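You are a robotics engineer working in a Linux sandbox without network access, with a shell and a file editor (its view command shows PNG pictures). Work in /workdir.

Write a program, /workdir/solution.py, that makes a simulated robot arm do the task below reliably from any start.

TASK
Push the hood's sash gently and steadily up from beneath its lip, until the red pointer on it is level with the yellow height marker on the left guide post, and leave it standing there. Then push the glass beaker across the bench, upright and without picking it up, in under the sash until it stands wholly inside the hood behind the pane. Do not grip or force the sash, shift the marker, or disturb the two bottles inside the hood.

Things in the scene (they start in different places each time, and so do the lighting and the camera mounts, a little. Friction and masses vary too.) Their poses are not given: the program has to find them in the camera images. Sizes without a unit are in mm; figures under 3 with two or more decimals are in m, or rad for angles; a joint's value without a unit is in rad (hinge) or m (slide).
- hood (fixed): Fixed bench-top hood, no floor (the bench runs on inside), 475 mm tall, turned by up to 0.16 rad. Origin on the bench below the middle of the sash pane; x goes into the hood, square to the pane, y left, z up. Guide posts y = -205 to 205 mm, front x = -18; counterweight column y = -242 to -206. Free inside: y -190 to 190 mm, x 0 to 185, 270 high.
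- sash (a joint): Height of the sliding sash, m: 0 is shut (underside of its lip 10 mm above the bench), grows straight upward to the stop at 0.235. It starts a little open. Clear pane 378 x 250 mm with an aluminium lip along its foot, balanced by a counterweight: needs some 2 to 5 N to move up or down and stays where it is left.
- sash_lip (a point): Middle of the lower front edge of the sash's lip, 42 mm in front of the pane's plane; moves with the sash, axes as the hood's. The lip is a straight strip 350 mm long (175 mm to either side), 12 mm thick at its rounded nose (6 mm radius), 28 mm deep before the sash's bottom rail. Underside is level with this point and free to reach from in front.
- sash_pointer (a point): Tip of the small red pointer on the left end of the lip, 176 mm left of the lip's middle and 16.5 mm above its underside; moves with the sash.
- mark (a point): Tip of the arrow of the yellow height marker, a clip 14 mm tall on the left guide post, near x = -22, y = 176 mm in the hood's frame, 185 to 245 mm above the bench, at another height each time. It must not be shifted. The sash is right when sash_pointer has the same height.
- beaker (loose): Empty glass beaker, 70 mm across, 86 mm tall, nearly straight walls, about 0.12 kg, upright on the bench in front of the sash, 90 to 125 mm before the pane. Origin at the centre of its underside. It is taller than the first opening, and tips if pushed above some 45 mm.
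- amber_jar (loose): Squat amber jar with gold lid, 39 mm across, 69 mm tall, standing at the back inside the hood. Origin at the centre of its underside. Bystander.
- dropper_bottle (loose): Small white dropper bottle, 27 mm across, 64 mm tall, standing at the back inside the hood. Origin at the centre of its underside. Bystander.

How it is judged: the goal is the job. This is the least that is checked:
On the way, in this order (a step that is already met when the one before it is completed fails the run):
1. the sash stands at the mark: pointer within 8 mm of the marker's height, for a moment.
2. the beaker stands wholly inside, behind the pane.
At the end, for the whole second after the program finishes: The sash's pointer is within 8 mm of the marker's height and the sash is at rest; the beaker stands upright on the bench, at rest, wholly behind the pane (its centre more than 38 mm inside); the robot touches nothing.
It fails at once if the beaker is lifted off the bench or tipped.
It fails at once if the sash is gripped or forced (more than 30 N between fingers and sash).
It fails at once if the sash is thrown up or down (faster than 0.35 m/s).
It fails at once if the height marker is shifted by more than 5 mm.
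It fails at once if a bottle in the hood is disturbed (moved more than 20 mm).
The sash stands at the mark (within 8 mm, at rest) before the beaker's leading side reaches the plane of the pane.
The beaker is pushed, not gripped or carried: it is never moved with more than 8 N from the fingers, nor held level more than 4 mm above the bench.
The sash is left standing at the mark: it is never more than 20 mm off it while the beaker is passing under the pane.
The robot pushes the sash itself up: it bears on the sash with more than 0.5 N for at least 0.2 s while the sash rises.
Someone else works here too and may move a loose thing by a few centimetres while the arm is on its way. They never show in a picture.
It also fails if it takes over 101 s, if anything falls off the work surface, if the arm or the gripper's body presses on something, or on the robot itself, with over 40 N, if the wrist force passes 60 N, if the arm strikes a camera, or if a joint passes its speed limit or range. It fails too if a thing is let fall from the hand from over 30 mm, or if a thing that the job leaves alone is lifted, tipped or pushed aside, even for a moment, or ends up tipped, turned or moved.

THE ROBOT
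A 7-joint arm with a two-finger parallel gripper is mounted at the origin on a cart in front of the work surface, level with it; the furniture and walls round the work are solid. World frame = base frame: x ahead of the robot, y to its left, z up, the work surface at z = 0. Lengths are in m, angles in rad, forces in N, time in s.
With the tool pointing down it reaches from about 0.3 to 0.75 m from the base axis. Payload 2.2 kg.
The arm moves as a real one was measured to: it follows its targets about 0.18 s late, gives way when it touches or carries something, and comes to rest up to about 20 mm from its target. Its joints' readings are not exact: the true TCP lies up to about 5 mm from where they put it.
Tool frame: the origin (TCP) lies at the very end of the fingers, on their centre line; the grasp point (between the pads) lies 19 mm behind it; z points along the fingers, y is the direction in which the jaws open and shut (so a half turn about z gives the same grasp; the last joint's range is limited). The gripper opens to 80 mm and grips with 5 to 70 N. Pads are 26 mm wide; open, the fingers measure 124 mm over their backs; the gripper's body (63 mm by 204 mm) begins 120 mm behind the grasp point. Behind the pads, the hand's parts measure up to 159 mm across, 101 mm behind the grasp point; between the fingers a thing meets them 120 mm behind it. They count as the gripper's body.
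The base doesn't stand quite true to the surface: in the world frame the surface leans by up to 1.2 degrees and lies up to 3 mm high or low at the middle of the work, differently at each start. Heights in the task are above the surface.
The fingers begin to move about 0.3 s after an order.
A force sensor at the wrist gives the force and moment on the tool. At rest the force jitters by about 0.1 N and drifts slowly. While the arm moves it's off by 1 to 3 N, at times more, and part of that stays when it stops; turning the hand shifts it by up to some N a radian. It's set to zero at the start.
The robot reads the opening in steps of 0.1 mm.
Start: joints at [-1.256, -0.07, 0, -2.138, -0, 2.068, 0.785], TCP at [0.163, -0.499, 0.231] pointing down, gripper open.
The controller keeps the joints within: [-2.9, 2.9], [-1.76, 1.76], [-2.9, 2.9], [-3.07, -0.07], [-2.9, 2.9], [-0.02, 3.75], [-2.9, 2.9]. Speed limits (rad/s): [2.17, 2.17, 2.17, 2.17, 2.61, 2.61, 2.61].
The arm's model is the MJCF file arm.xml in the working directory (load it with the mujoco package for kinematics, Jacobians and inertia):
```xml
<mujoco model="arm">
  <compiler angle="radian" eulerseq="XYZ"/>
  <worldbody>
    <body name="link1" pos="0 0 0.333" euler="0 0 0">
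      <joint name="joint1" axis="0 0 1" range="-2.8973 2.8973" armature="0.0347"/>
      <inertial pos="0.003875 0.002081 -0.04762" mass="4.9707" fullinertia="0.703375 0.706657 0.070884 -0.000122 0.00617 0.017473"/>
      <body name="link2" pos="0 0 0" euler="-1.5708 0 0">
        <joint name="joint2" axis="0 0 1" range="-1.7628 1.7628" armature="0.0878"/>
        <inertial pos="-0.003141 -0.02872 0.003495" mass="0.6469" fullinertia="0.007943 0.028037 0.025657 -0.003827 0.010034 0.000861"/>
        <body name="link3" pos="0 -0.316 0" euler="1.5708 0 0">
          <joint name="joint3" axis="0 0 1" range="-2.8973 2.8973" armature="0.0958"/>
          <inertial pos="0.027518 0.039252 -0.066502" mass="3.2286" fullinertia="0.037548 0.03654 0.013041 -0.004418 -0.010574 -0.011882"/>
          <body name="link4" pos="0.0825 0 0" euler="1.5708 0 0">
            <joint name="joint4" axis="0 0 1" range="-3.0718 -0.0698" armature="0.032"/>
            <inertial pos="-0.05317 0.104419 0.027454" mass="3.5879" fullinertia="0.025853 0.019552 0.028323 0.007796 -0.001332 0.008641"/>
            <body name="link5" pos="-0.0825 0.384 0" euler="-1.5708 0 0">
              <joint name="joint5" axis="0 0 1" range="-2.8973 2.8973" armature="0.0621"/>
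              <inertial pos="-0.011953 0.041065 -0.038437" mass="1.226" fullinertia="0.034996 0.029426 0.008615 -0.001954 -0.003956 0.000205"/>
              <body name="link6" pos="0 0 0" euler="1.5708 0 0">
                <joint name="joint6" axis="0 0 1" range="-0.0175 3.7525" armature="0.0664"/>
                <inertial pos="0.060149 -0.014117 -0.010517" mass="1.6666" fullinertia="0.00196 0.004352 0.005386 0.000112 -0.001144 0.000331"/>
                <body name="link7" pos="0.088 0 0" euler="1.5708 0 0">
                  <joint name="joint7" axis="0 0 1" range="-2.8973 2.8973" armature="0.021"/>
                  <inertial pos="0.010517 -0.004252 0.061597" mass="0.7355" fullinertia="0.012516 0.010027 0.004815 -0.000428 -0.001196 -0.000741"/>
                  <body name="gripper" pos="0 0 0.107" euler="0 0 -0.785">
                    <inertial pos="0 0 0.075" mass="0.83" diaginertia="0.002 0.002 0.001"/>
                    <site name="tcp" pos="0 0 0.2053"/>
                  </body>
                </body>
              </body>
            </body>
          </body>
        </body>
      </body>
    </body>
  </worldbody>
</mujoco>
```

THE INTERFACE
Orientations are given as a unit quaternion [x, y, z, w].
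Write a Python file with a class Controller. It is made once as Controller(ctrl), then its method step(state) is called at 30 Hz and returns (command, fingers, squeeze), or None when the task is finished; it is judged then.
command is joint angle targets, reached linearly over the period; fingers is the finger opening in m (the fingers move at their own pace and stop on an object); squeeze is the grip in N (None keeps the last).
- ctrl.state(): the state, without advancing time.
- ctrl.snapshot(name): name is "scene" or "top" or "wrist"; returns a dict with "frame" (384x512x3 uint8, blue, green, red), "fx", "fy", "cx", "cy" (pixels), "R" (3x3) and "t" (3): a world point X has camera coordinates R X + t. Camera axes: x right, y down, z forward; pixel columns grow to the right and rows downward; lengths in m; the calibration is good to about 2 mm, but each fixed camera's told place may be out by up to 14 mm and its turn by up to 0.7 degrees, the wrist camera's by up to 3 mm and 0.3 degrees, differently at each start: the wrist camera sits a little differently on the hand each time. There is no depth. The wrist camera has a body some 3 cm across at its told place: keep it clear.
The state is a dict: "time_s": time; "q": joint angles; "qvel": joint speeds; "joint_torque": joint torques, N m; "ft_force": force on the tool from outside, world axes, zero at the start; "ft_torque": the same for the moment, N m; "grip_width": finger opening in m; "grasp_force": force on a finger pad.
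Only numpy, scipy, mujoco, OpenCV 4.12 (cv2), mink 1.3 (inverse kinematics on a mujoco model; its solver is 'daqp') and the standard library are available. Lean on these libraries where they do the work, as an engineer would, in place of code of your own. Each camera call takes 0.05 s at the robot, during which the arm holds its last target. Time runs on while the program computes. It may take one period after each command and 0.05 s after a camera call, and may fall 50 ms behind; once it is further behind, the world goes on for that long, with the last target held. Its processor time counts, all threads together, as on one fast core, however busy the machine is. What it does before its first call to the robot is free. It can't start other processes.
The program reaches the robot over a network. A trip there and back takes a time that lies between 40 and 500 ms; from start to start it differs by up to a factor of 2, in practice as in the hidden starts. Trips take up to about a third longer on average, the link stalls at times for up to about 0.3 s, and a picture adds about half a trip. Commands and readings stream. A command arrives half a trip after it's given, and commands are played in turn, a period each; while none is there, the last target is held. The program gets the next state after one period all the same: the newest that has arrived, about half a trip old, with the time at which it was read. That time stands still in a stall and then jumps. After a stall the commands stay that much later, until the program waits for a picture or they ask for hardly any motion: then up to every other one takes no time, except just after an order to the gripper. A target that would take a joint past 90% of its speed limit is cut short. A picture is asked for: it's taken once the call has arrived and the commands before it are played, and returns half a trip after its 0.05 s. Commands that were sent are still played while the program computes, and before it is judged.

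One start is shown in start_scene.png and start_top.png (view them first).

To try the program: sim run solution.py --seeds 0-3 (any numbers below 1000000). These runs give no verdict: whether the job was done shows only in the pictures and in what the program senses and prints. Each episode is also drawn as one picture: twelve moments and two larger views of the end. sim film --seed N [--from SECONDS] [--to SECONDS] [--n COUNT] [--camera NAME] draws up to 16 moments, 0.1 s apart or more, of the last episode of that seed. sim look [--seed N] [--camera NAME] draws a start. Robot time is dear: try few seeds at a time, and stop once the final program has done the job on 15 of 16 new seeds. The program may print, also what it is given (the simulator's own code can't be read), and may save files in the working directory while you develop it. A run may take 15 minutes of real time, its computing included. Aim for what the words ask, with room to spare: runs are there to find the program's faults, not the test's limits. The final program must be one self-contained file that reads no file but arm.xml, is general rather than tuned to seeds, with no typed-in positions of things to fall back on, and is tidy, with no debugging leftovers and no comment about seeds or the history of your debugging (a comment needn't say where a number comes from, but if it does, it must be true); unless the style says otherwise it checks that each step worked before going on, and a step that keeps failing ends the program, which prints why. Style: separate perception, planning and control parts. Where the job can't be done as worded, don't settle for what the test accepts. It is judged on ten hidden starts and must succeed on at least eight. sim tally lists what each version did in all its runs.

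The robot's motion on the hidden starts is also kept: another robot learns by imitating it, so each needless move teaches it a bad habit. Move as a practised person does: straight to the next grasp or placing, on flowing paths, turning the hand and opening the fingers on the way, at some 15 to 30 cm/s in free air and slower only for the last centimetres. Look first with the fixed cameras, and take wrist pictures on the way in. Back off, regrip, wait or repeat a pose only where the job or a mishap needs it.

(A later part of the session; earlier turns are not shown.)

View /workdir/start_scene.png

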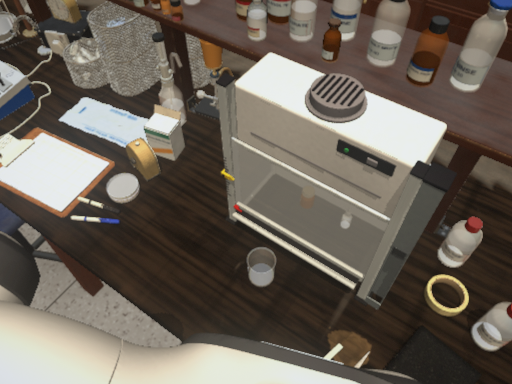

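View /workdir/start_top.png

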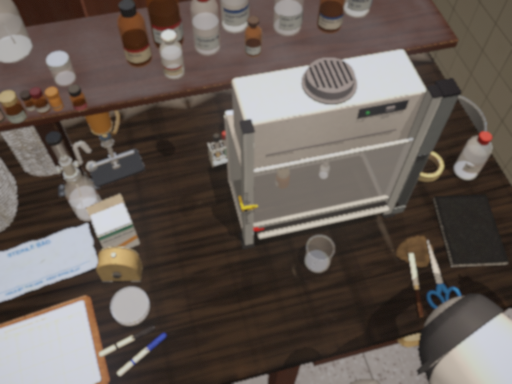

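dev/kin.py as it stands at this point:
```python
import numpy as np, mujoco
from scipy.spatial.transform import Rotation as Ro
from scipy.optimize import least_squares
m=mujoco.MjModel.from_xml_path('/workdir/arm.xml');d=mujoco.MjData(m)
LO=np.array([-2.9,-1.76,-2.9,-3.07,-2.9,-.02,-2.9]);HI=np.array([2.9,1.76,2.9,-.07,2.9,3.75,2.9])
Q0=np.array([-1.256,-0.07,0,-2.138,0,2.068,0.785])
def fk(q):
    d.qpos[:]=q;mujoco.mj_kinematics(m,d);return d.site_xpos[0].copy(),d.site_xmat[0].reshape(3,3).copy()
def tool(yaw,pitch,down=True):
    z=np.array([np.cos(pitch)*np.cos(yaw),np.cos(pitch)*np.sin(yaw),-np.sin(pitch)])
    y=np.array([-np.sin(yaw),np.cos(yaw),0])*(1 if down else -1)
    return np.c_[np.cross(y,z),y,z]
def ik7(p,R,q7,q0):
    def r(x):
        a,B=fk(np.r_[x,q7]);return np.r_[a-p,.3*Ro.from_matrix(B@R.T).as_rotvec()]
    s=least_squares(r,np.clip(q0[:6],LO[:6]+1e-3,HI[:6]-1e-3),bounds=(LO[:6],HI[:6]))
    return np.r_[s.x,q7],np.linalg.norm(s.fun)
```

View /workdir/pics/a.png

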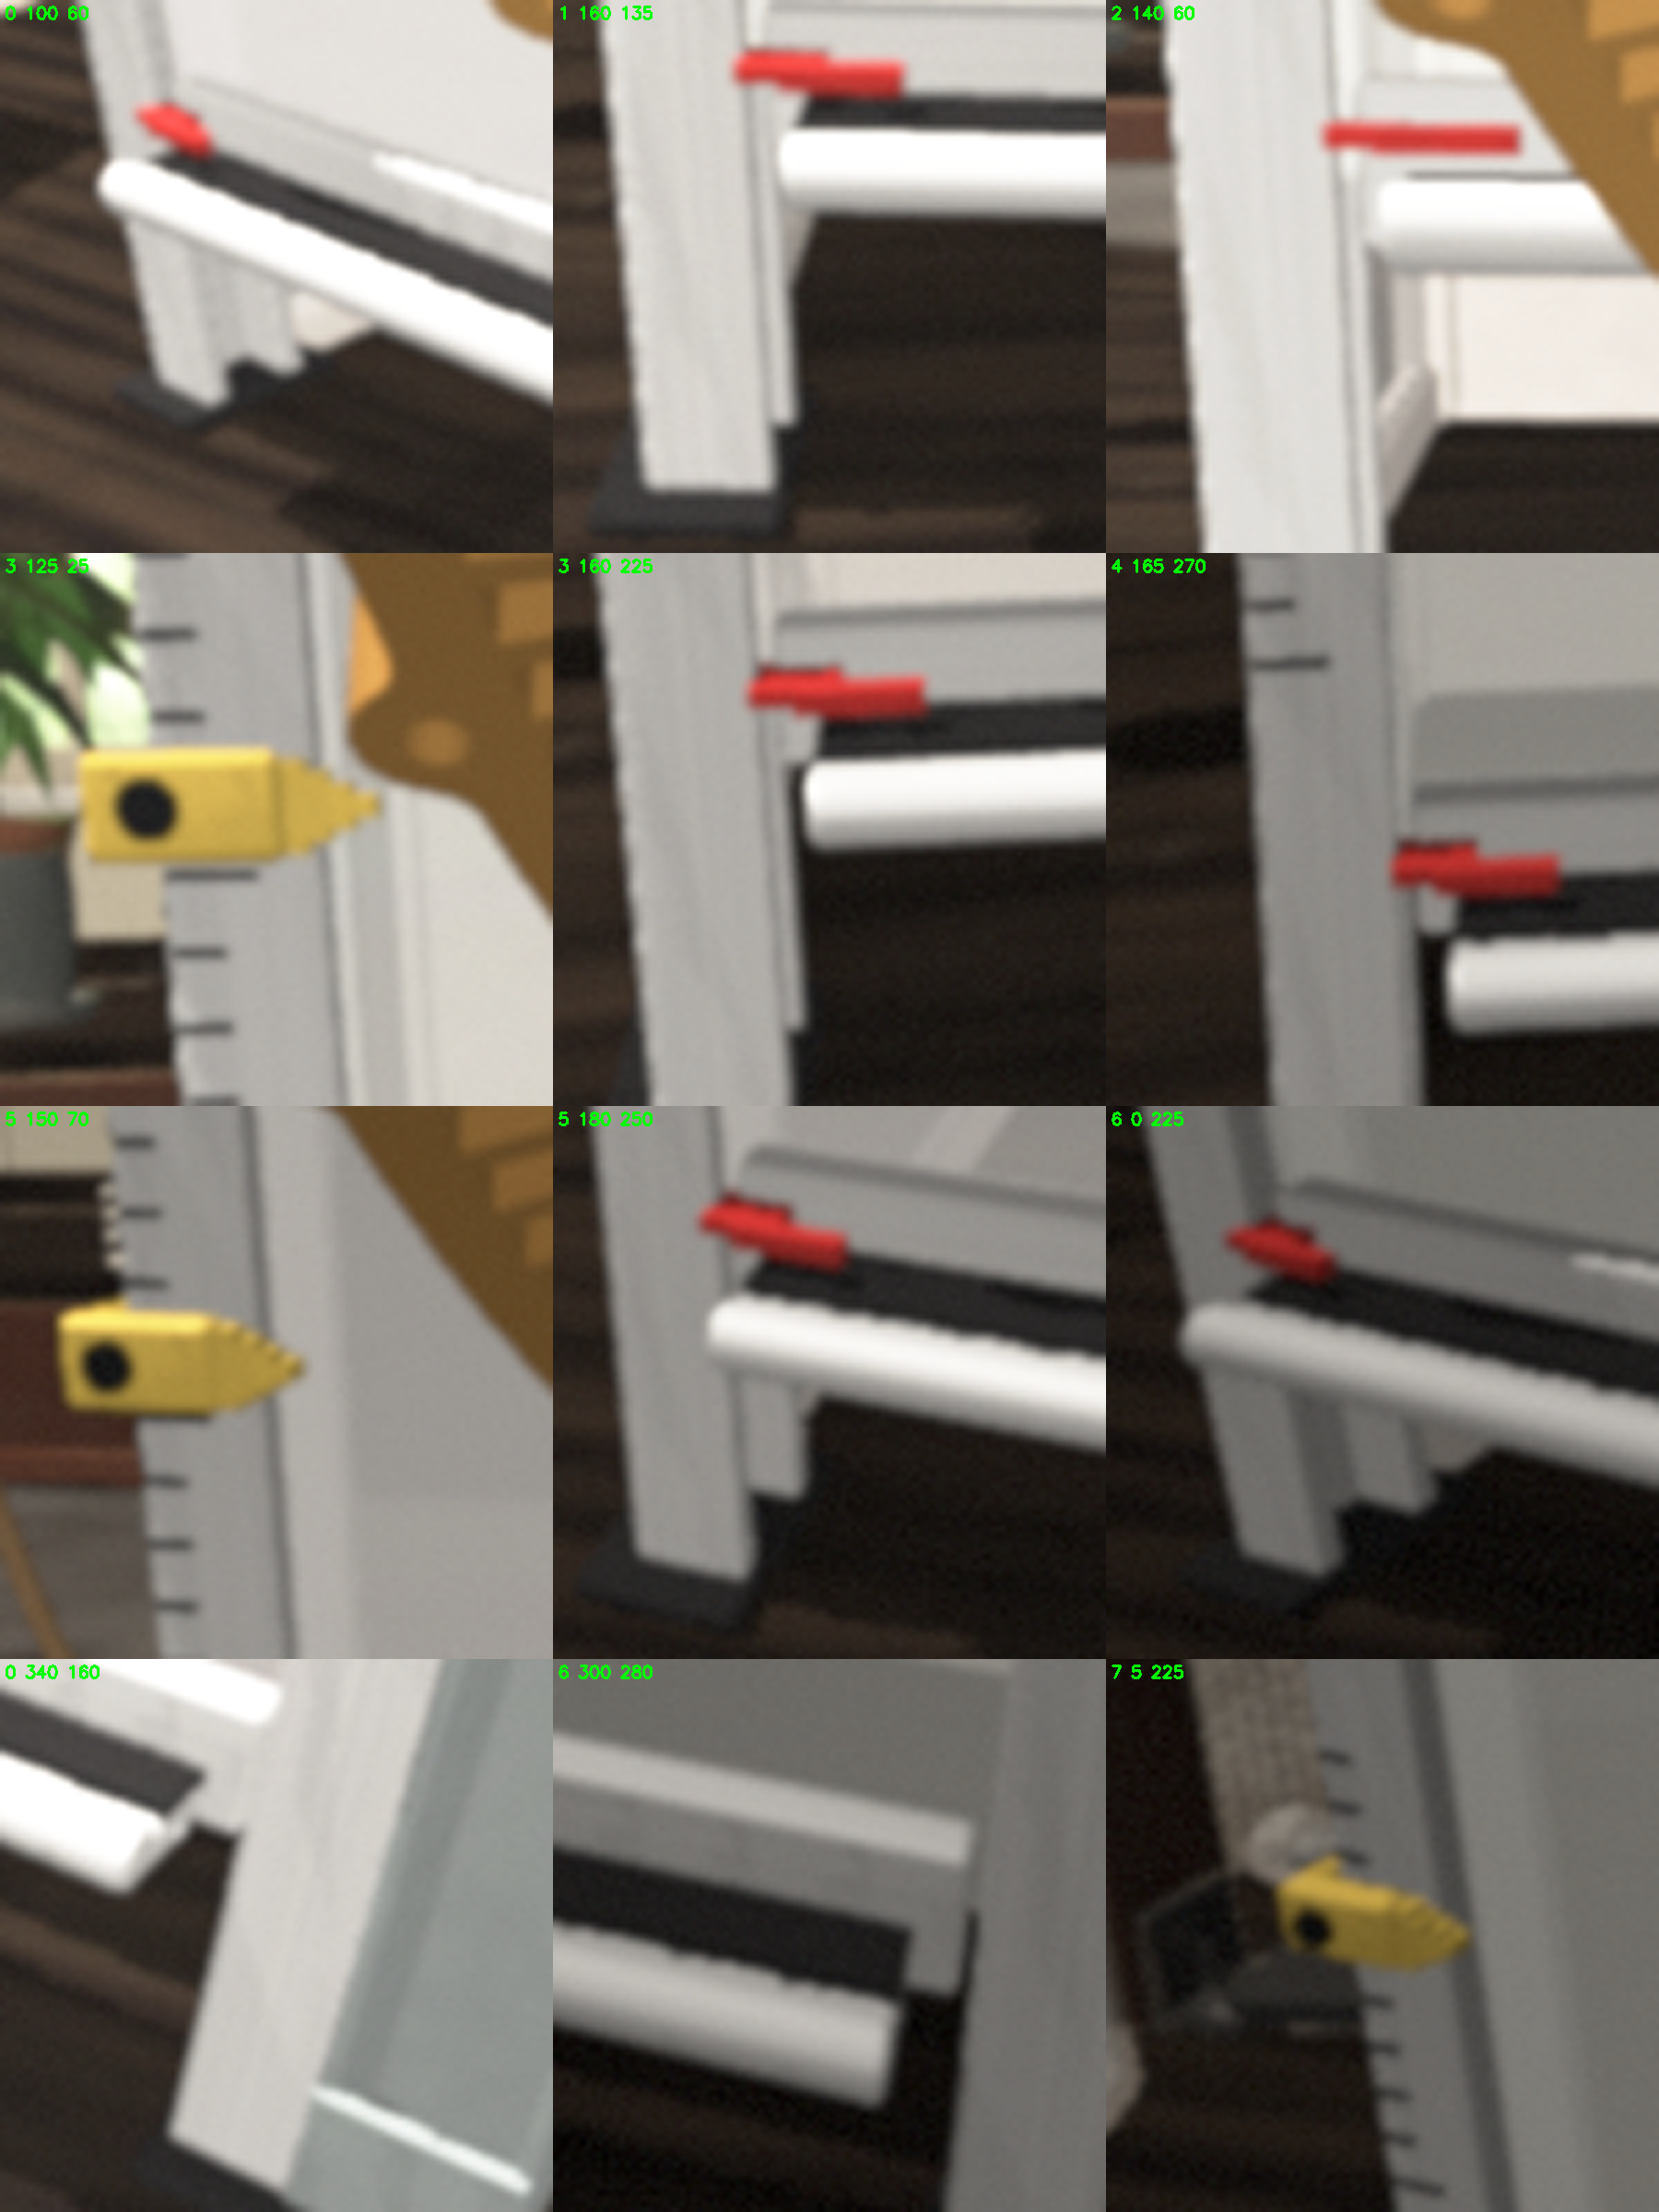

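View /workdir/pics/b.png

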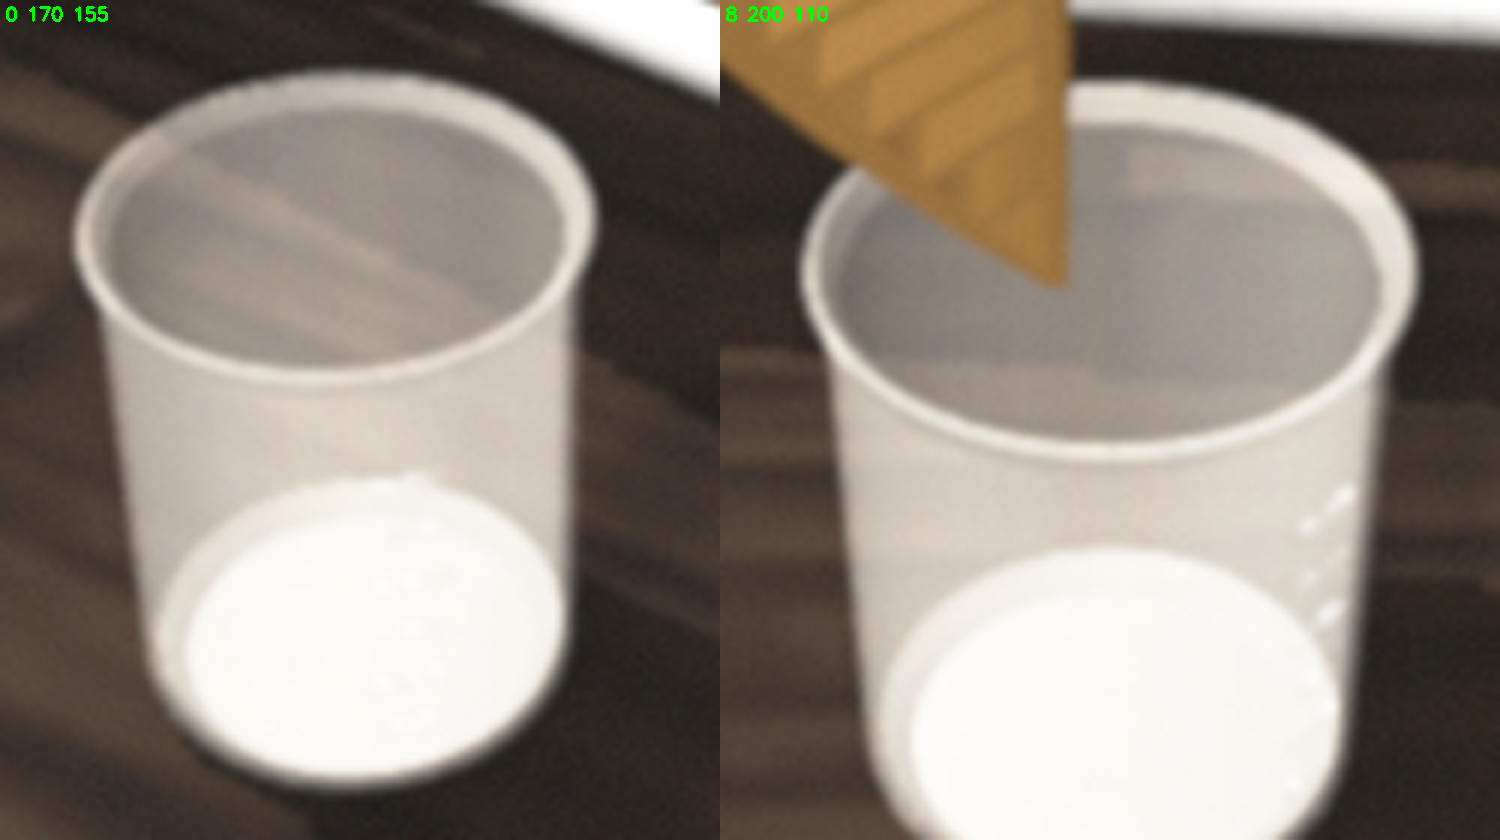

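```bash
cd /workdir; cat > dev/t1.py <<'E'
import pickle,cv2,numpy as np,sys
np.set_printoptions(precision=1,suppress=True,linewidth=170)
log,pics=pickle.load(open('data/explore.pkl','rb'))
W=[p for p in pics if p['name']=='wrist'][1::2]
def ray(c,uv):
    d=c['R'].T@np.array([(uv[0]-c['cx'])/c['fx'],(uv[1]-c['cy'])/c['fy'],1]);return -c['R'].T@c['t'],d/np.linalg.norm(d)
def tri(rs):
    A=sum(np.eye(3)-np.outer(d,d) for o,d in rs);B=sum((np.eye(3)-np.outer(d,d))@o for o,d in rs)
    p=np.linalg.solve(A,B);return p,np.array([np.linalg.norm(np.cross(p-o,d)) for o,d in rs])
T={'0':(0,100,60),'1':(1,160,135),'2':(2,140,60),'3a':(3,125,25),'3b':(3,160,225),'4':(4,165,270),'5a':(5,150,70),'5b':(5,180,250),'6':(6,0,225),'0r':(0,340,160),'6r':(6,300,280),'7':(7,5,225)}
def r(t,X,Y):
    if isinstance(t,int): return ray(W[t],(511-X,383-Y))
    i,x,y=T[t];return ray(W[i],(511-(x+X/5.53-.5),383-(y+Y/5.53-.5)))
F={'footL':[('0',160,380),('1',92,489),('5b',84,450),('6',137,444)],
'footR':[('0',208,405),('1',222,490),('5b',196,474),('6',213,471)],
'ptip':[('0',138,115),('1',183,70),('2',219,137),('3b',197,140),('4',287,317),('5b',147,114),('6',122,135)],
'pend':[('1',350,80),('2',414,140),('3b',372,144),('4',452,325),('5b',292,148),('6',220,165),('0',205,145)],
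'pback':[('1',276,52),('3b',288,115),('4',368,292),('5b',237,104),('6',207,125)],
'mtip':[('3a',381,252),('5a',303,261),('7',362,277)],
'screw':[('3a',146,257),('5a',106,260),('7',205,270)],
'mleft':[('3a',82,258),('5a',63,260),('7',174,257)],
'lipR':[('0r',130,200),('6r',335,395)],
'stripR':[('0r',203,117),('6r',357,268)],
'lipL':[('0',108,185),('1',228,172),('2',268,225),('3b',254,252),('4',342,433),('5b',160,228),('6',85,235)],
'rfoot':[('0r',168,476),(8,373,47+110)],
'jar':[(4,330,303),(5,371,280),(6,217,264)],
'drop':[(4,404,301),(5,460,287),(6,289,279)],
}
P={k:tri([r(*a) for a in v]) for k,v in F.items()}
ey=P['lipL'][0]-P['lipR'][0];print('len',np.linalg.norm(ey)*1e3,ey*1e3);ey/=np.linalg.norm(ey)
ez=P['mtip'][0]-P['ptip'][0];print(ez*1e3);ez=np.array([0,0,1.]);ex=np.cross(ey,ez);ex/=np.linalg.norm(ex);ez=np.cross(ex,ey);R=np.c_[ex,ey,ez]
o=P['footL'][0]-R@[-.018,.205,0.004];print(o*1e3)
for k,(p,e) in P.items():print(k,R.T@(p-o)*1e3,e*1e3)
sys.path.insert(0,'dev');from kin import *
for k in list(range(0,120,6))+list(range(190,350,6)):
    st=log[k][0];a=fk(st['q'])[0];b=fk(log[max(k-9,0)][1][0])[0]
    print(k,round(st['time_s'],2),b*1e3,(a-b)*1e3,st['ft_force'],np.abs(st['qvel']).max().round(2))
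E
python dev/t1.py
```

```text
len 349.7159009548446 [ 45.6 346.7   5.4]
[  2.4 -11.1 142.9]
[587.2 -42.1  -0.1]
footL [-18. 205.   4.] [1.9 2.9 1.9 1.2]
footR [-19.1 181.9   5. ] [2.2 3.3 2.5 1.8]
ptip [-18.7 185.7  82.7] [3.1 1.3 2.3 2.8 4.8 1.8 3.2]
pend [-19.5 159.3  82. ] [1.6 1.8 2.5 3.8 2.4 3.3 2.7]
pback [-10.8 172.1  83.8] [1.1 1.8 3.  2.3 3.4]
mtip [-14.9 177.1 225.7] [2.4 0.5 2. ]
screw [-22.1 205.7 225.5] [2.4 0.3 2.1]
mleft [-20.7 214.2 225.3] [2.4 0.8 1.7]
lipR [ -35.6 -173.4   72.9] [1.2 1.2]
stripR [ -10.1 -172.9   74.4] [1. 1.]
lipL [-35.6 176.3  72.9] [3.3 1.2 2.6 2.9 5.1 2.4 4.1]
rfoot [ -19.2 -183.2   10.4] [3.4 3.4]
jar [149.7  42.2   2. ] [8.7 8.  0.8]
drop [155.5 -61.9   2.4] [5.5 2.3 4. ]
0 0.0 [ 163. -499.  231.] [-0.9  1.4 -1.6] [0. 0. 0.] 0.0
6 0.57 [ 163. -499.  231.] [-1.   1.4 -1.6] [ 0.  -0.3 -0.1] 0.0
12 0.78 [ 163.2 -498.8  231. ] [-1.2  1.1 -1.6] [-0.  -0.1  0.1] 0.0
18 0.97 [ 166.  -495.5  230.4] [-2.6 -1.1 -1.5] [-0.5 -0.1  0.7] 0.12
24 1.18 [ 173.8 -486.3  228.8] [-2.4 -2.6 -1.8] [-0.8 -0.7 -0. ] 0.39
30 1.38 [ 188.1 -469.7  226. ] [-3.2 -2.8 -1.8] [ 0.  -1.1 -0.6] 0.57
36 1.57 [ 208.7 -445.7  221.9] [-3.6 -2.9 -1.6] [-0.5  0.3  0.3] 0.71
42 1.77 [ 234.8 -415.3  216.7] [-3.1 -3.8 -1.3] [-0.1 -0.7  0. ] 0.78
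48 1.98 [ 264.8 -380.3  210.7] [-1.6 -5.2 -2. ] [-0.8  0.1 -0.8] 0.75
54 2.17 [ 296.7 -343.2  204.3] [ 1.  -8.1 -3.5] [-0.3 -0.3 -0.1] 0.95
60 2.38 [ 328.1 -306.6  197.7] [ 8.  -5.5  1.2] [-0.8 -0.4 -0.5] 1.36
66 2.58 [ 357.3 -273.2  191.4] [16.2 -0.4 17. ] [-0.1 -0.5  1.6] 1.69
72 2.77 [ 381.8 -244.6  187.6] [13.2  5.9 14.2] [ 0.1  0.7 -0.6] 1.2
78 2.98 [ 400.3 -222.9  183.9] [ 3.4  3.2 -0.8] [-0.2 -0.3 -0.2] 0.63
84 3.17 [ 412.4 -208.8  181.5] [ 0.   0.9 -6.2] [-0.1 -0.4 -0.2] 0.37
90 3.38 [ 418.4 -201.8  180.3] [-0.8  0.8 -6.9] [-0.1 -0.2  0.2] 0.16
96 3.79 [ 420. -200.  180.] [-1.8  0.1 -6.4] [-0.2 -0.5  0. ] 0.0
102 3.99 [ 420. -200.  180.] [-1.9 -0.1 -6.2] [-0.1 -0.5  0. ] 0.0
108 4.19 [ 420. -200.  180.] [-1.9 -0.1 -6.2] [-0.2 -0.4  0.2] 0.0
114 4.38 [ 420. -200.  180.] [-1.9 -0.1 -6.2] [-0.1 -0.5  0.3] 0.0
190 7.78 [460.  80. 140.] [-2.3 -0.9 -1.8] [-0.5 -0.   0. ] 0.0
196 8.63 [460.  80. 140.] [-2.3 -0.8 -1.8] [-0.7 -0.2  0.1] 0.0
202 8.83 [460.1  80.  139.7] [-2.7 -0.6 -2. ] [-0.4 -0.5  0.4] 0.03
208 9.03 [461.5  80.  135.9] [-6.1  0.  -3.9] [-0.7 -0.2 -0.1] 0.19
214 9.23 [464.8  79.9 126.6] [-10.1   2.   -6.6] [-0.2  0.1 -0.2] 0.35
220 9.43 [469.7  79.9 112.7] [-11.3   4.2  -6.6] [0.3 0.4 0.6] 0.46
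226 9.62 [475.3  79.9  97.2] [-12.2   4.9  -4.7] [-0.6 -0.4  0.4] 0.51
232 9.83 [480.2  80.   83.3] [-12.    4.2  -4.2] [-0.1 -0.1 -0.5] 0.42
238 10.03 [483.6  80.   74.1] [-11.    2.7  -3.2] [-0.6  0.5  0.1] 0.28
244 10.45 [484.9  80.   70.3] [-8.2  1.  -2.9] [-0.4 -0.1 -0.2] 0.0
250 10.65 [485.  80.  70.] [-8.3  0.9 -2.6] [-0.4 -0.2 -0.2] 0.0
256 10.85 [485.  80.  70.] [-8.3  0.9 -2.6] [-0.3 -0.3 -0.2] 0.0
262 11.04 [485.  80.  70.] [-8.3  0.9 -2.6] [-0.3 -0.1 -0.1] 0.0
268 11.88 [485.  80.  70.] [-8.3  0.9 -2.6] [-0.3 -0.3 -0.3] 0.0
274 12.09 [485.  80.  70.] [-8.3  0.9 -2.6] [-0.3 -0.3 -0.1] 0.0
280 12.29 [485.   80.   72.9] [-8.2  0.9 -5.3] [-0.4 -0.3 -0.7] 0.02
286 12.49 [485.   80.   84.9] [-3.1  0.1 -8.2] [-0.4 -1.  -1.2] 0.21
292 12.69 [485.   79.9 106.8] [ 6.3 -0.  -5.7] [-0.1 -0.9 -0.1] 0.4
298 12.88 [485.   79.9 134.9] [10.1  3.1 -2.5] [-0.   0.8 -0.1] 0.53
304 13.09 [485.   79.9 163.1] [8.9 4.6 2.1] [-0.2  0.1  0.1] 0.54
310 13.28 [485.   79.9 185.1] [6.6 4.1 1.5] [-0.   0.5  0.1] 0.41
316 13.71 [485.   80.  197.1] [3.5 3.1 1.3] [-0.3 -0.1 -0.3] 0.03
322 13.91 [485.  80. 200.] [ 3.4  3.1 -1.8] [-0.1 -0.1 -0.6] 0.0
328 14.11 [485.  80. 200.] [ 3.4  3.1 -1.8] [ 0.2  0.  -0.5] 0.0
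334 14.3 [485.  80. 200.] [ 3.4  3.1 -1.8] [ 0.2 -0.1 -0.4] 0.0
340 14.51 [485.  80. 200.] [ 3.4  3.1 -1.8] [-0.1 -0.  -0.6] 0.0
346 15.35 [485.  80. 200.] [ 3.4  3.1 -1.8] [-0.3  0.  -0.8] 0.0
```

```bash
cd /workdir; cat > dev/id1.py <<'E'
import pickle,numpy as np,sys
sys.path.insert(0,'dev');from kin import *
np.set_printoptions(precision=2,suppress=True,linewidth=190)
log,pics=pickle.load(open('data/explore.pkl','rb'))
def J(q):
    d.qpos[:]=q;d.qvel[:]=0;mujoco.mj_forward(m,d);j=np.zeros((6,7));mujoco.mj_jacSite(m,d,j[:3],j[3:],0);return j
Kq=np.diag([40,30,50,25,35,25,10.])
for kx,kr in[(400,15),(750,15)]:
  print(kx)
  for i in range(9):
    k=114+75*i;st=log[k][0];e=log[k][1][0]-st['q'];j=J(st['q'])
    K=Kq+j.T@np.diag([kx]*3+[kr]*3)@j
    print(np.sign(log[k-30][1][0]-log[k-40][1][0]),K@e,st['joint_torque']-d.qfrc_bias)
t=np.array([l[0]['time_s'] for l in log]);print(np.diff(t)[:200])
E
python dev/id1.py
```

```text
400
[ 1. -1. -1. -1.  1. -1.  1.] [ 0.11 -0.96 -1.98  0.5   1.53 -0.56  0.52] [-0.12 -0.93 -1.91 -0.08  1.11 -0.48  0.53]
[-1.  1.  1.  1.  1.  1.  1.] [-0.84  0.26 -0.27  1.01  0.69  0.93  0.47] [-0.6   0.59 -0.07  0.84  0.64  0.87  0.47]
[-1. -1.  1.  1.  1. -1.  1.] [-0.94 -2.07 -1.27  0.72  0.77 -0.01  0.48] [-0.81 -1.55 -0.28  0.22  0.7  -0.25  0.49]
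[ 1.  1. -1.  1. -1.  1. -1.] [ 0.37  0.38 -1.12 -1.14 -1.02  1.1  -0.52] [ 0.67  0.49 -1.3  -0.94 -1.03  0.83 -0.52]
[ 1.  1. -1.  1. -1.  1. -1.] [ 0.77  0.17 -1.33  1.74 -1.1   0.73 -0.53] [ 0.66  0.62 -1.45  1.23 -1.09  0.81 -0.49]
[-1. -1.  1. -1. -1. -1. -1.] [-0.79 -1.98 -0.2  -0.26 -0.78 -0.09 -0.38] [-0.48 -1.71 -0.2  -0.34 -0.77 -0.36 -0.36]
[-1.  1.  1.  1. -1. -1. -1.] [-0.16  0.28 -0.37  2.24 -0.21 -0.63 -0.48] [-0.69  0.59 -0.42  2.02 -0.56 -0.45 -0.46]
[ 1. -1. -1.  1. -1. -1.  1.] [ 0.13 -0.95 -1.82  1.48 -0.24 -0.55  0.5 ] [-0.07 -0.97 -1.78  1.66 -0.56 -0.35  0.51]
[-1.  1.  1.  1.  1.  1. -1.] [-1.05 -0.19 -1.    1.63  1.4   1.41 -0.49] [-1.04  0.58 -0.41  0.49  0.94  0.87 -0.48]
750
[ 1. -1. -1. -1.  1. -1.  1.] [ 0.22 -0.82 -2.72  1.35  2.01 -0.68  0.52] [-0.12 -0.93 -1.91 -0.08  1.11 -0.48  0.53]
[-1.  1.  1.  1.  1.  1.  1.] [-0.76  0.02 -0.51  1.6   0.65  0.87  0.47] [-0.6   0.59 -0.07  0.84  0.64  0.87  0.47]
[-1. -1.  1.  1.  1. -1.  1.] [-1.31 -2.76 -2.36  1.09  0.8   0.07  0.48] [-0.81 -1.55 -0.28  0.22  0.7  -0.25  0.49]
[ 1.  1. -1.  1. -1.  1. -1.] [-0.04  0.19 -1.44 -1.92 -1.    1.58 -0.52] [ 0.67  0.49 -1.3  -0.94 -1.03  0.83 -0.52]
[ 1.  1. -1.  1. -1.  1. -1.] [ 1.03 -0.52 -1.73  2.92 -1.33  0.68 -0.53] [ 0.66  0.62 -1.45  1.23 -1.09  0.81 -0.49]
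[-1. -1.  1. -1. -1. -1. -1.] [-1.29 -2.37 -0.75 -0.46 -0.73  0.33 -0.38] [-0.48 -1.71 -0.2  -0.34 -0.77 -0.36 -0.36]
[-1.  1.  1.  1. -1. -1. -1.] [-0.02  0.13 -0.91  3.39  0.35 -0.75 -0.48] [-0.69  0.59 -0.42  2.02 -0.56 -0.45 -0.46]
[ 1. -1. -1.  1. -1. -1.  1.] [ 0.57 -1.37 -2.92  2.6   0.38 -0.67  0.5 ] [-0.07 -0.97 -1.78  1.66 -0.56 -0.35  0.51]
[-1.  1.  1.  1.  1.  1. -1.] [-1.56 -0.76 -1.86  2.61  1.86  2.02 -0.49] [-1.04  0.58 -0.41  0.49  0.94  0.87 -0.48]
[0.4  0.04 0.03 0.03 0.03 0.03 0.04 0.03 0.03 0.03 0.03 0.03 0.03 0.04 0.03 0.03 0.03 0.04 0.03 0.03 0.04 0.03 0.03 0.03 0.03 0.03 0.03 0.03 0.03 0.03 0.03 0.02 0.03 0.03 0.03 0.04 0.03
 0.03 0.03 0.03 0.03 0.03 0.03 0.04 0.03 0.04 0.03 0.03 0.02 0.04 0.03 0.03 0.03 0.02 0.04 0.03 0.03 0.03 0.03 0.03 0.03 0.03 0.03 0.03 0.03 0.03 0.02 0.03 0.04 0.03 0.03 0.03 0.03 0.03
 0.03 0.03 0.02 0.04 0.03 0.03 0.03 0.03 0.03 0.03 0.03 0.03 0.03 0.02 0.03 0.04 0.25 0.03 0.03 0.03 0.03 0.03 0.03 0.03 0.03 0.03 0.03 0.03 0.03 0.03 0.03 0.02 0.04 0.03 0.03 0.03 0.04
 0.03 0.04 0.03 0.04 0.67 0.04 0.03 0.03 0.03 0.04 0.03 0.03 0.04 0.03 0.04 0.03 0.03 0.03 0.03 0.03 0.03 0.04 0.03 0.03 0.03 0.03 0.03 0.02 0.04 0.03 0.03 0.03 0.03 0.03 0.03 0.03 0.03
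 0.03 0.03 0.03 0.03 0.03 0.02 0.04 0.02 0.03 0.04 0.03 0.03 0.03 0.03 0.04 0.03 0.03 0.24 0.04 0.03 0.03 0.03 0.03 0.03 0.04 0.02 0.04 0.03 0.03 0.03 0.03 0.03 0.03 0.03 0.03 0.03 0.04
 0.03 0.02 0.04 0.03 0.03 0.69 0.03 0.03 0.03 0.03 0.03 0.03 0.03 0.03 0.03]
```

```bash
cd /workdir; cat > dev/id2.py <<'E'
import pickle,numpy as np,sys
sys.path.insert(0,'dev');from kin import *
from scipy.ndimage import gaussian_filter1d as gf
np.set_printoptions(precision=2,suppress=True,linewidth=190)
log,pics=pickle.load(open('data/explore.pkl','rb'))
q=np.array([l[0]['q'] for l in log]);v=np.array([l[0]['qvel'] for l in log]);tau=np.array([l[0]['joint_torque'] for l in log]);c=np.array([l[1][0] for l in log]);t=np.array([l[0]['time_s'] for l in log])
N=len(q);G=[];JJ=[];Rs=[];MA=[]
acc=gf(np.gradient(v,t,axis=0),1,axis=0)
for i in range(N):
    d.qpos[:]=q[i];d.qvel[:]=v[i];mujoco.mj_forward(m,d);j=np.zeros((6,7));mujoco.mj_jacSite(m,d,j[:3],j[3:],0);G.append(d.qfrc_bias.copy());JJ.append(j);Rs.append(d.site_xmat[0].reshape(3,3)[:,2].copy())
    r=np.zeros(7);mujoco.mj_mulM(m,d,r,acc[i]);MA.append(r)
G=np.array(G);JJ=np.array(JJ);Rs=np.array(Rs);MA=np.array(MA);y=tau-G
ok=np.ones(N,bool)
for k in np.where(np.diff(t)>.06)[0]: ok[k:k+8]=False
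def Jat(off):
    J=JJ.copy();J[:,:3]+=np.cross(JJ[:,3:].transpose(0,2,1),(-off*Rs)[:,None]).transpose(0,2,1);return J
def res(x):
    cd=np.array([np.interp(np.arange(N)-x[0],np.arange(N),c[:,j]) for j in range(7)]).T;e=cd-q;J=Jat(x[1])
    K=np.diag(x[2:9])+np.einsum('nij,i,nik->njk',J,np.repeat(x[9:11],3),J)
    D=np.diag(x[11:18])+np.einsum('nij,i,nik->njk',J,np.repeat(x[18:20],3),J)
    return (np.einsum('njk,nk->nj',K,e)-np.einsum('njk,nk->nj',D,v)+x[20:27]-y)[ok].ravel()
s=least_squares(res,np.r_[5,.2,40,30,50,25,35,25,10,400,15,4,6,5,5,3,2,1,37,2,np.zeros(7)],loss='soft_l1',f_scale=.2)
print(s.x,res(s.x).reshape(-1,7).std(0))
for j in range(7):
    k=ok&(np.abs(v[:,j])>.03);A=np.c_[np.sign(v[k,j]),v[k,j],np.ones(k.sum())];w=np.linalg.lstsq(A,(y-MA)[k,j],rcond=None)[0];print(j,w,np.std(A@w-(y-MA)[k,j]).round(2))
E
python dev/id2.py
```

```text
[  5.86   0.2   38.82  27.4   46.33  24.49  31.24  20.77   9.36 345.17  14.94   4.77   5.59   6.52   6.88   3.     1.95   1.14  32.52   2.07  -0.11   0.15  -0.23  -0.09   0.02   0.02   0.02] [0.72 0.36 0.53 0.48 0.51 0.57 0.13]
0 [ 0.72  0.18 -0.24] 0.19
1 [ 1.15 -0.22 -0.37] 0.25
2 [nan nan nan] nan
3 [ 0.83 -0.36  0.57] 0.52
4 [0.82 0.23 0.02] 0.19
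5 [ 0.63 -0.01  0.2 ] 0.07
6 [nan nan nan] nan
numpy/lib/_function_base_impl.py:1309: RuntimeWarning: divide by zero encountered in divide
  a = -(dx2) / (dx1 * (dx1 + dx2))
numpy/lib/_function_base_impl.py:1309: RuntimeWarning: invalid value encountered in divide
  a = -(dx2) / (dx1 * (dx1 + dx2))
numpy/lib/_function_base_impl.py:1310: RuntimeWarning: divide by zero encountered in divide
  b = (dx2 - dx1) / (dx1 * dx2)
numpy/lib/_function_base_impl.py:1310: RuntimeWarning: invalid value encountered in divide
  b = (dx2 - dx1) / (dx1 * dx2)
numpy/lib/_function_base_impl.py:1311: RuntimeWarning: divide by zero encountered in divide
  c = dx1 / (dx2 * (dx1 + dx2))
numpy/lib/_function_base_impl.py:1311: RuntimeWarning: invalid value encountered in divide
  c = dx1 / (dx2 * (dx1 + dx2))
numpy/lib/_function_base_impl.py:1317: RuntimeWarning: invalid value encountered in add
  out[tuple(slice1)] = a * f[tuple(slice2)] + b * f[tuple(slice3)] \
```

```bash
cd /workdir; cat > dev/t2.py <<'E'
exec(open('dev/t1.py').read().split("sys.path.insert")[0].replace("for k,(p,e) in P.items():print","for k,(p,e) in {}.items():print"))
sys.path.insert(0,'dev');from kin import *
obs=[]
names=[k for k in F if k not in('rfoot','jar','drop')]
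for j,k in enumerate(names):
    for t,X,Y in F[k]:
        i,x,y=T[t];obs.append((j,i,511-(x+X/5.53-.5),383-(y+Y/5.53-.5)))
X0=np.array([P[k][0] for k in names])
def cam(i,x,mode):
    c=W[i];q=c['state']['q'];p,Rt=fk(q);Rm=Rt.T@c['R'].T;pm=Rt.T@(-c['R'].T@c['t']-p)
    p,Rt=fk(q+x[6:13]);return Rt@Rm@Ro.from_rotvec(x[:3]).as_matrix(),p+Rt@(pm+x[3:6])
for usek in (0,1):
  def res(x):
    X=X0+x[15:].reshape(-1,3);C=[cam(i,x,0) for i in range(9)];r=[]
    for j,i,u,v in obs:
        a=C[i][0].T@(X[j]-C[i][1]);a=a[:2]/a[2];a=a*(1+usek*x[13]*a@a+usek*x[14]);c=W[i];r+=[c['fx']*a[0]+c['cx']-u,c['fy']*a[1]+c['cy']-v]
    L=np.linalg.norm(X[names.index('lipL')]-X[names.index('lipR')])
    return np.r_[r,x[:3]/.004,x[3:6]/.002,x[6:13]/.005,x[13]/.1,x[14]/.01]
  s=least_squares(res,np.zeros(15+X0.size),x_scale=.003);x=s.x
  print('rms',res(x)[:2*len(obs)].std(),x[:15]*1e3)
  X=dict(zip(names,X0+x[15:].reshape(-1,3)))
  ey=X['lipL']-X['lipR'];print(np.linalg.norm(ey));ey/=np.linalg.norm(ey)
  ez=X['mleft']-X['footL']-ey*0-np.array([-.004,0,0]);ez-=ey*(ez@ey);ez/=np.linalg.norm(ez);R=np.c_[np.cross(ey,ez),ey,ez];print(ez*1e3)
  o=X['footL']-R@[-.018,.205,.004];print(o*1e3)
  for k in names:print(k,R.T@(X[k]-o)*1e3)
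E
python dev/t2.py
```

```text
len 349.7159009548446 [ 45.6 346.7   5.4]
[  2.4 -11.1 142.9]
[587.2 -42.1  -0.1]
rms 0.34175420495476394 [ 1.2 -1.6  1.3  0.9 -1.  -1.4  0.  -2.2  1.   0.7 13.2  0.8  2.1  0.  -0. ]
0.35240741523590424
[-17.5 -10.2 999.8]
[597.4 -40.8  -0.7]
footL [-18. 205.   4.]
footR [-19.5 181.3   5. ]
ptip [-20.6 182.8  83.9]
pend [-22.2 155.8  83.2]
pback [-13.7 169.2  84.4]
mtip [-16.8 173.4 229.8]
screw [-23.5 202.6 230. ]
mleft [-22.  211.2 229.8]
lipR [ -37.9 -178.7   74.1]
stripR [ -12.2 -178.5   75.4]
lipL [-37.9 173.7  74.1]
rms 0.3358758517746566 [ 1.  -1.4  1.7  0.5 -1.1 -0.8  0.  -2.5  0.8  0.6 13.   0.8  2.5  5.9 -4.4]
0.35240036470678543
[-17.9 -11.8 999.8]
[597.6 -40.8  -0.5]
footL [-18. 205.   4.]
footR [-19.5 181.3   5.1]
ptip [-20.6 182.9  84. ]
pend [-22.3 155.9  83.3]
pback [-13.7 169.3  84.4]
mtip [-16.9 173.6 229.9]
screw [-23.5 202.9 230. ]
mleft [-22.  211.4 229.9]
lipR [ -37.9 -178.6   74.1]
stripR [ -12.3 -178.5   75.5]
lipL [-37.9 173.8  74.1]
```

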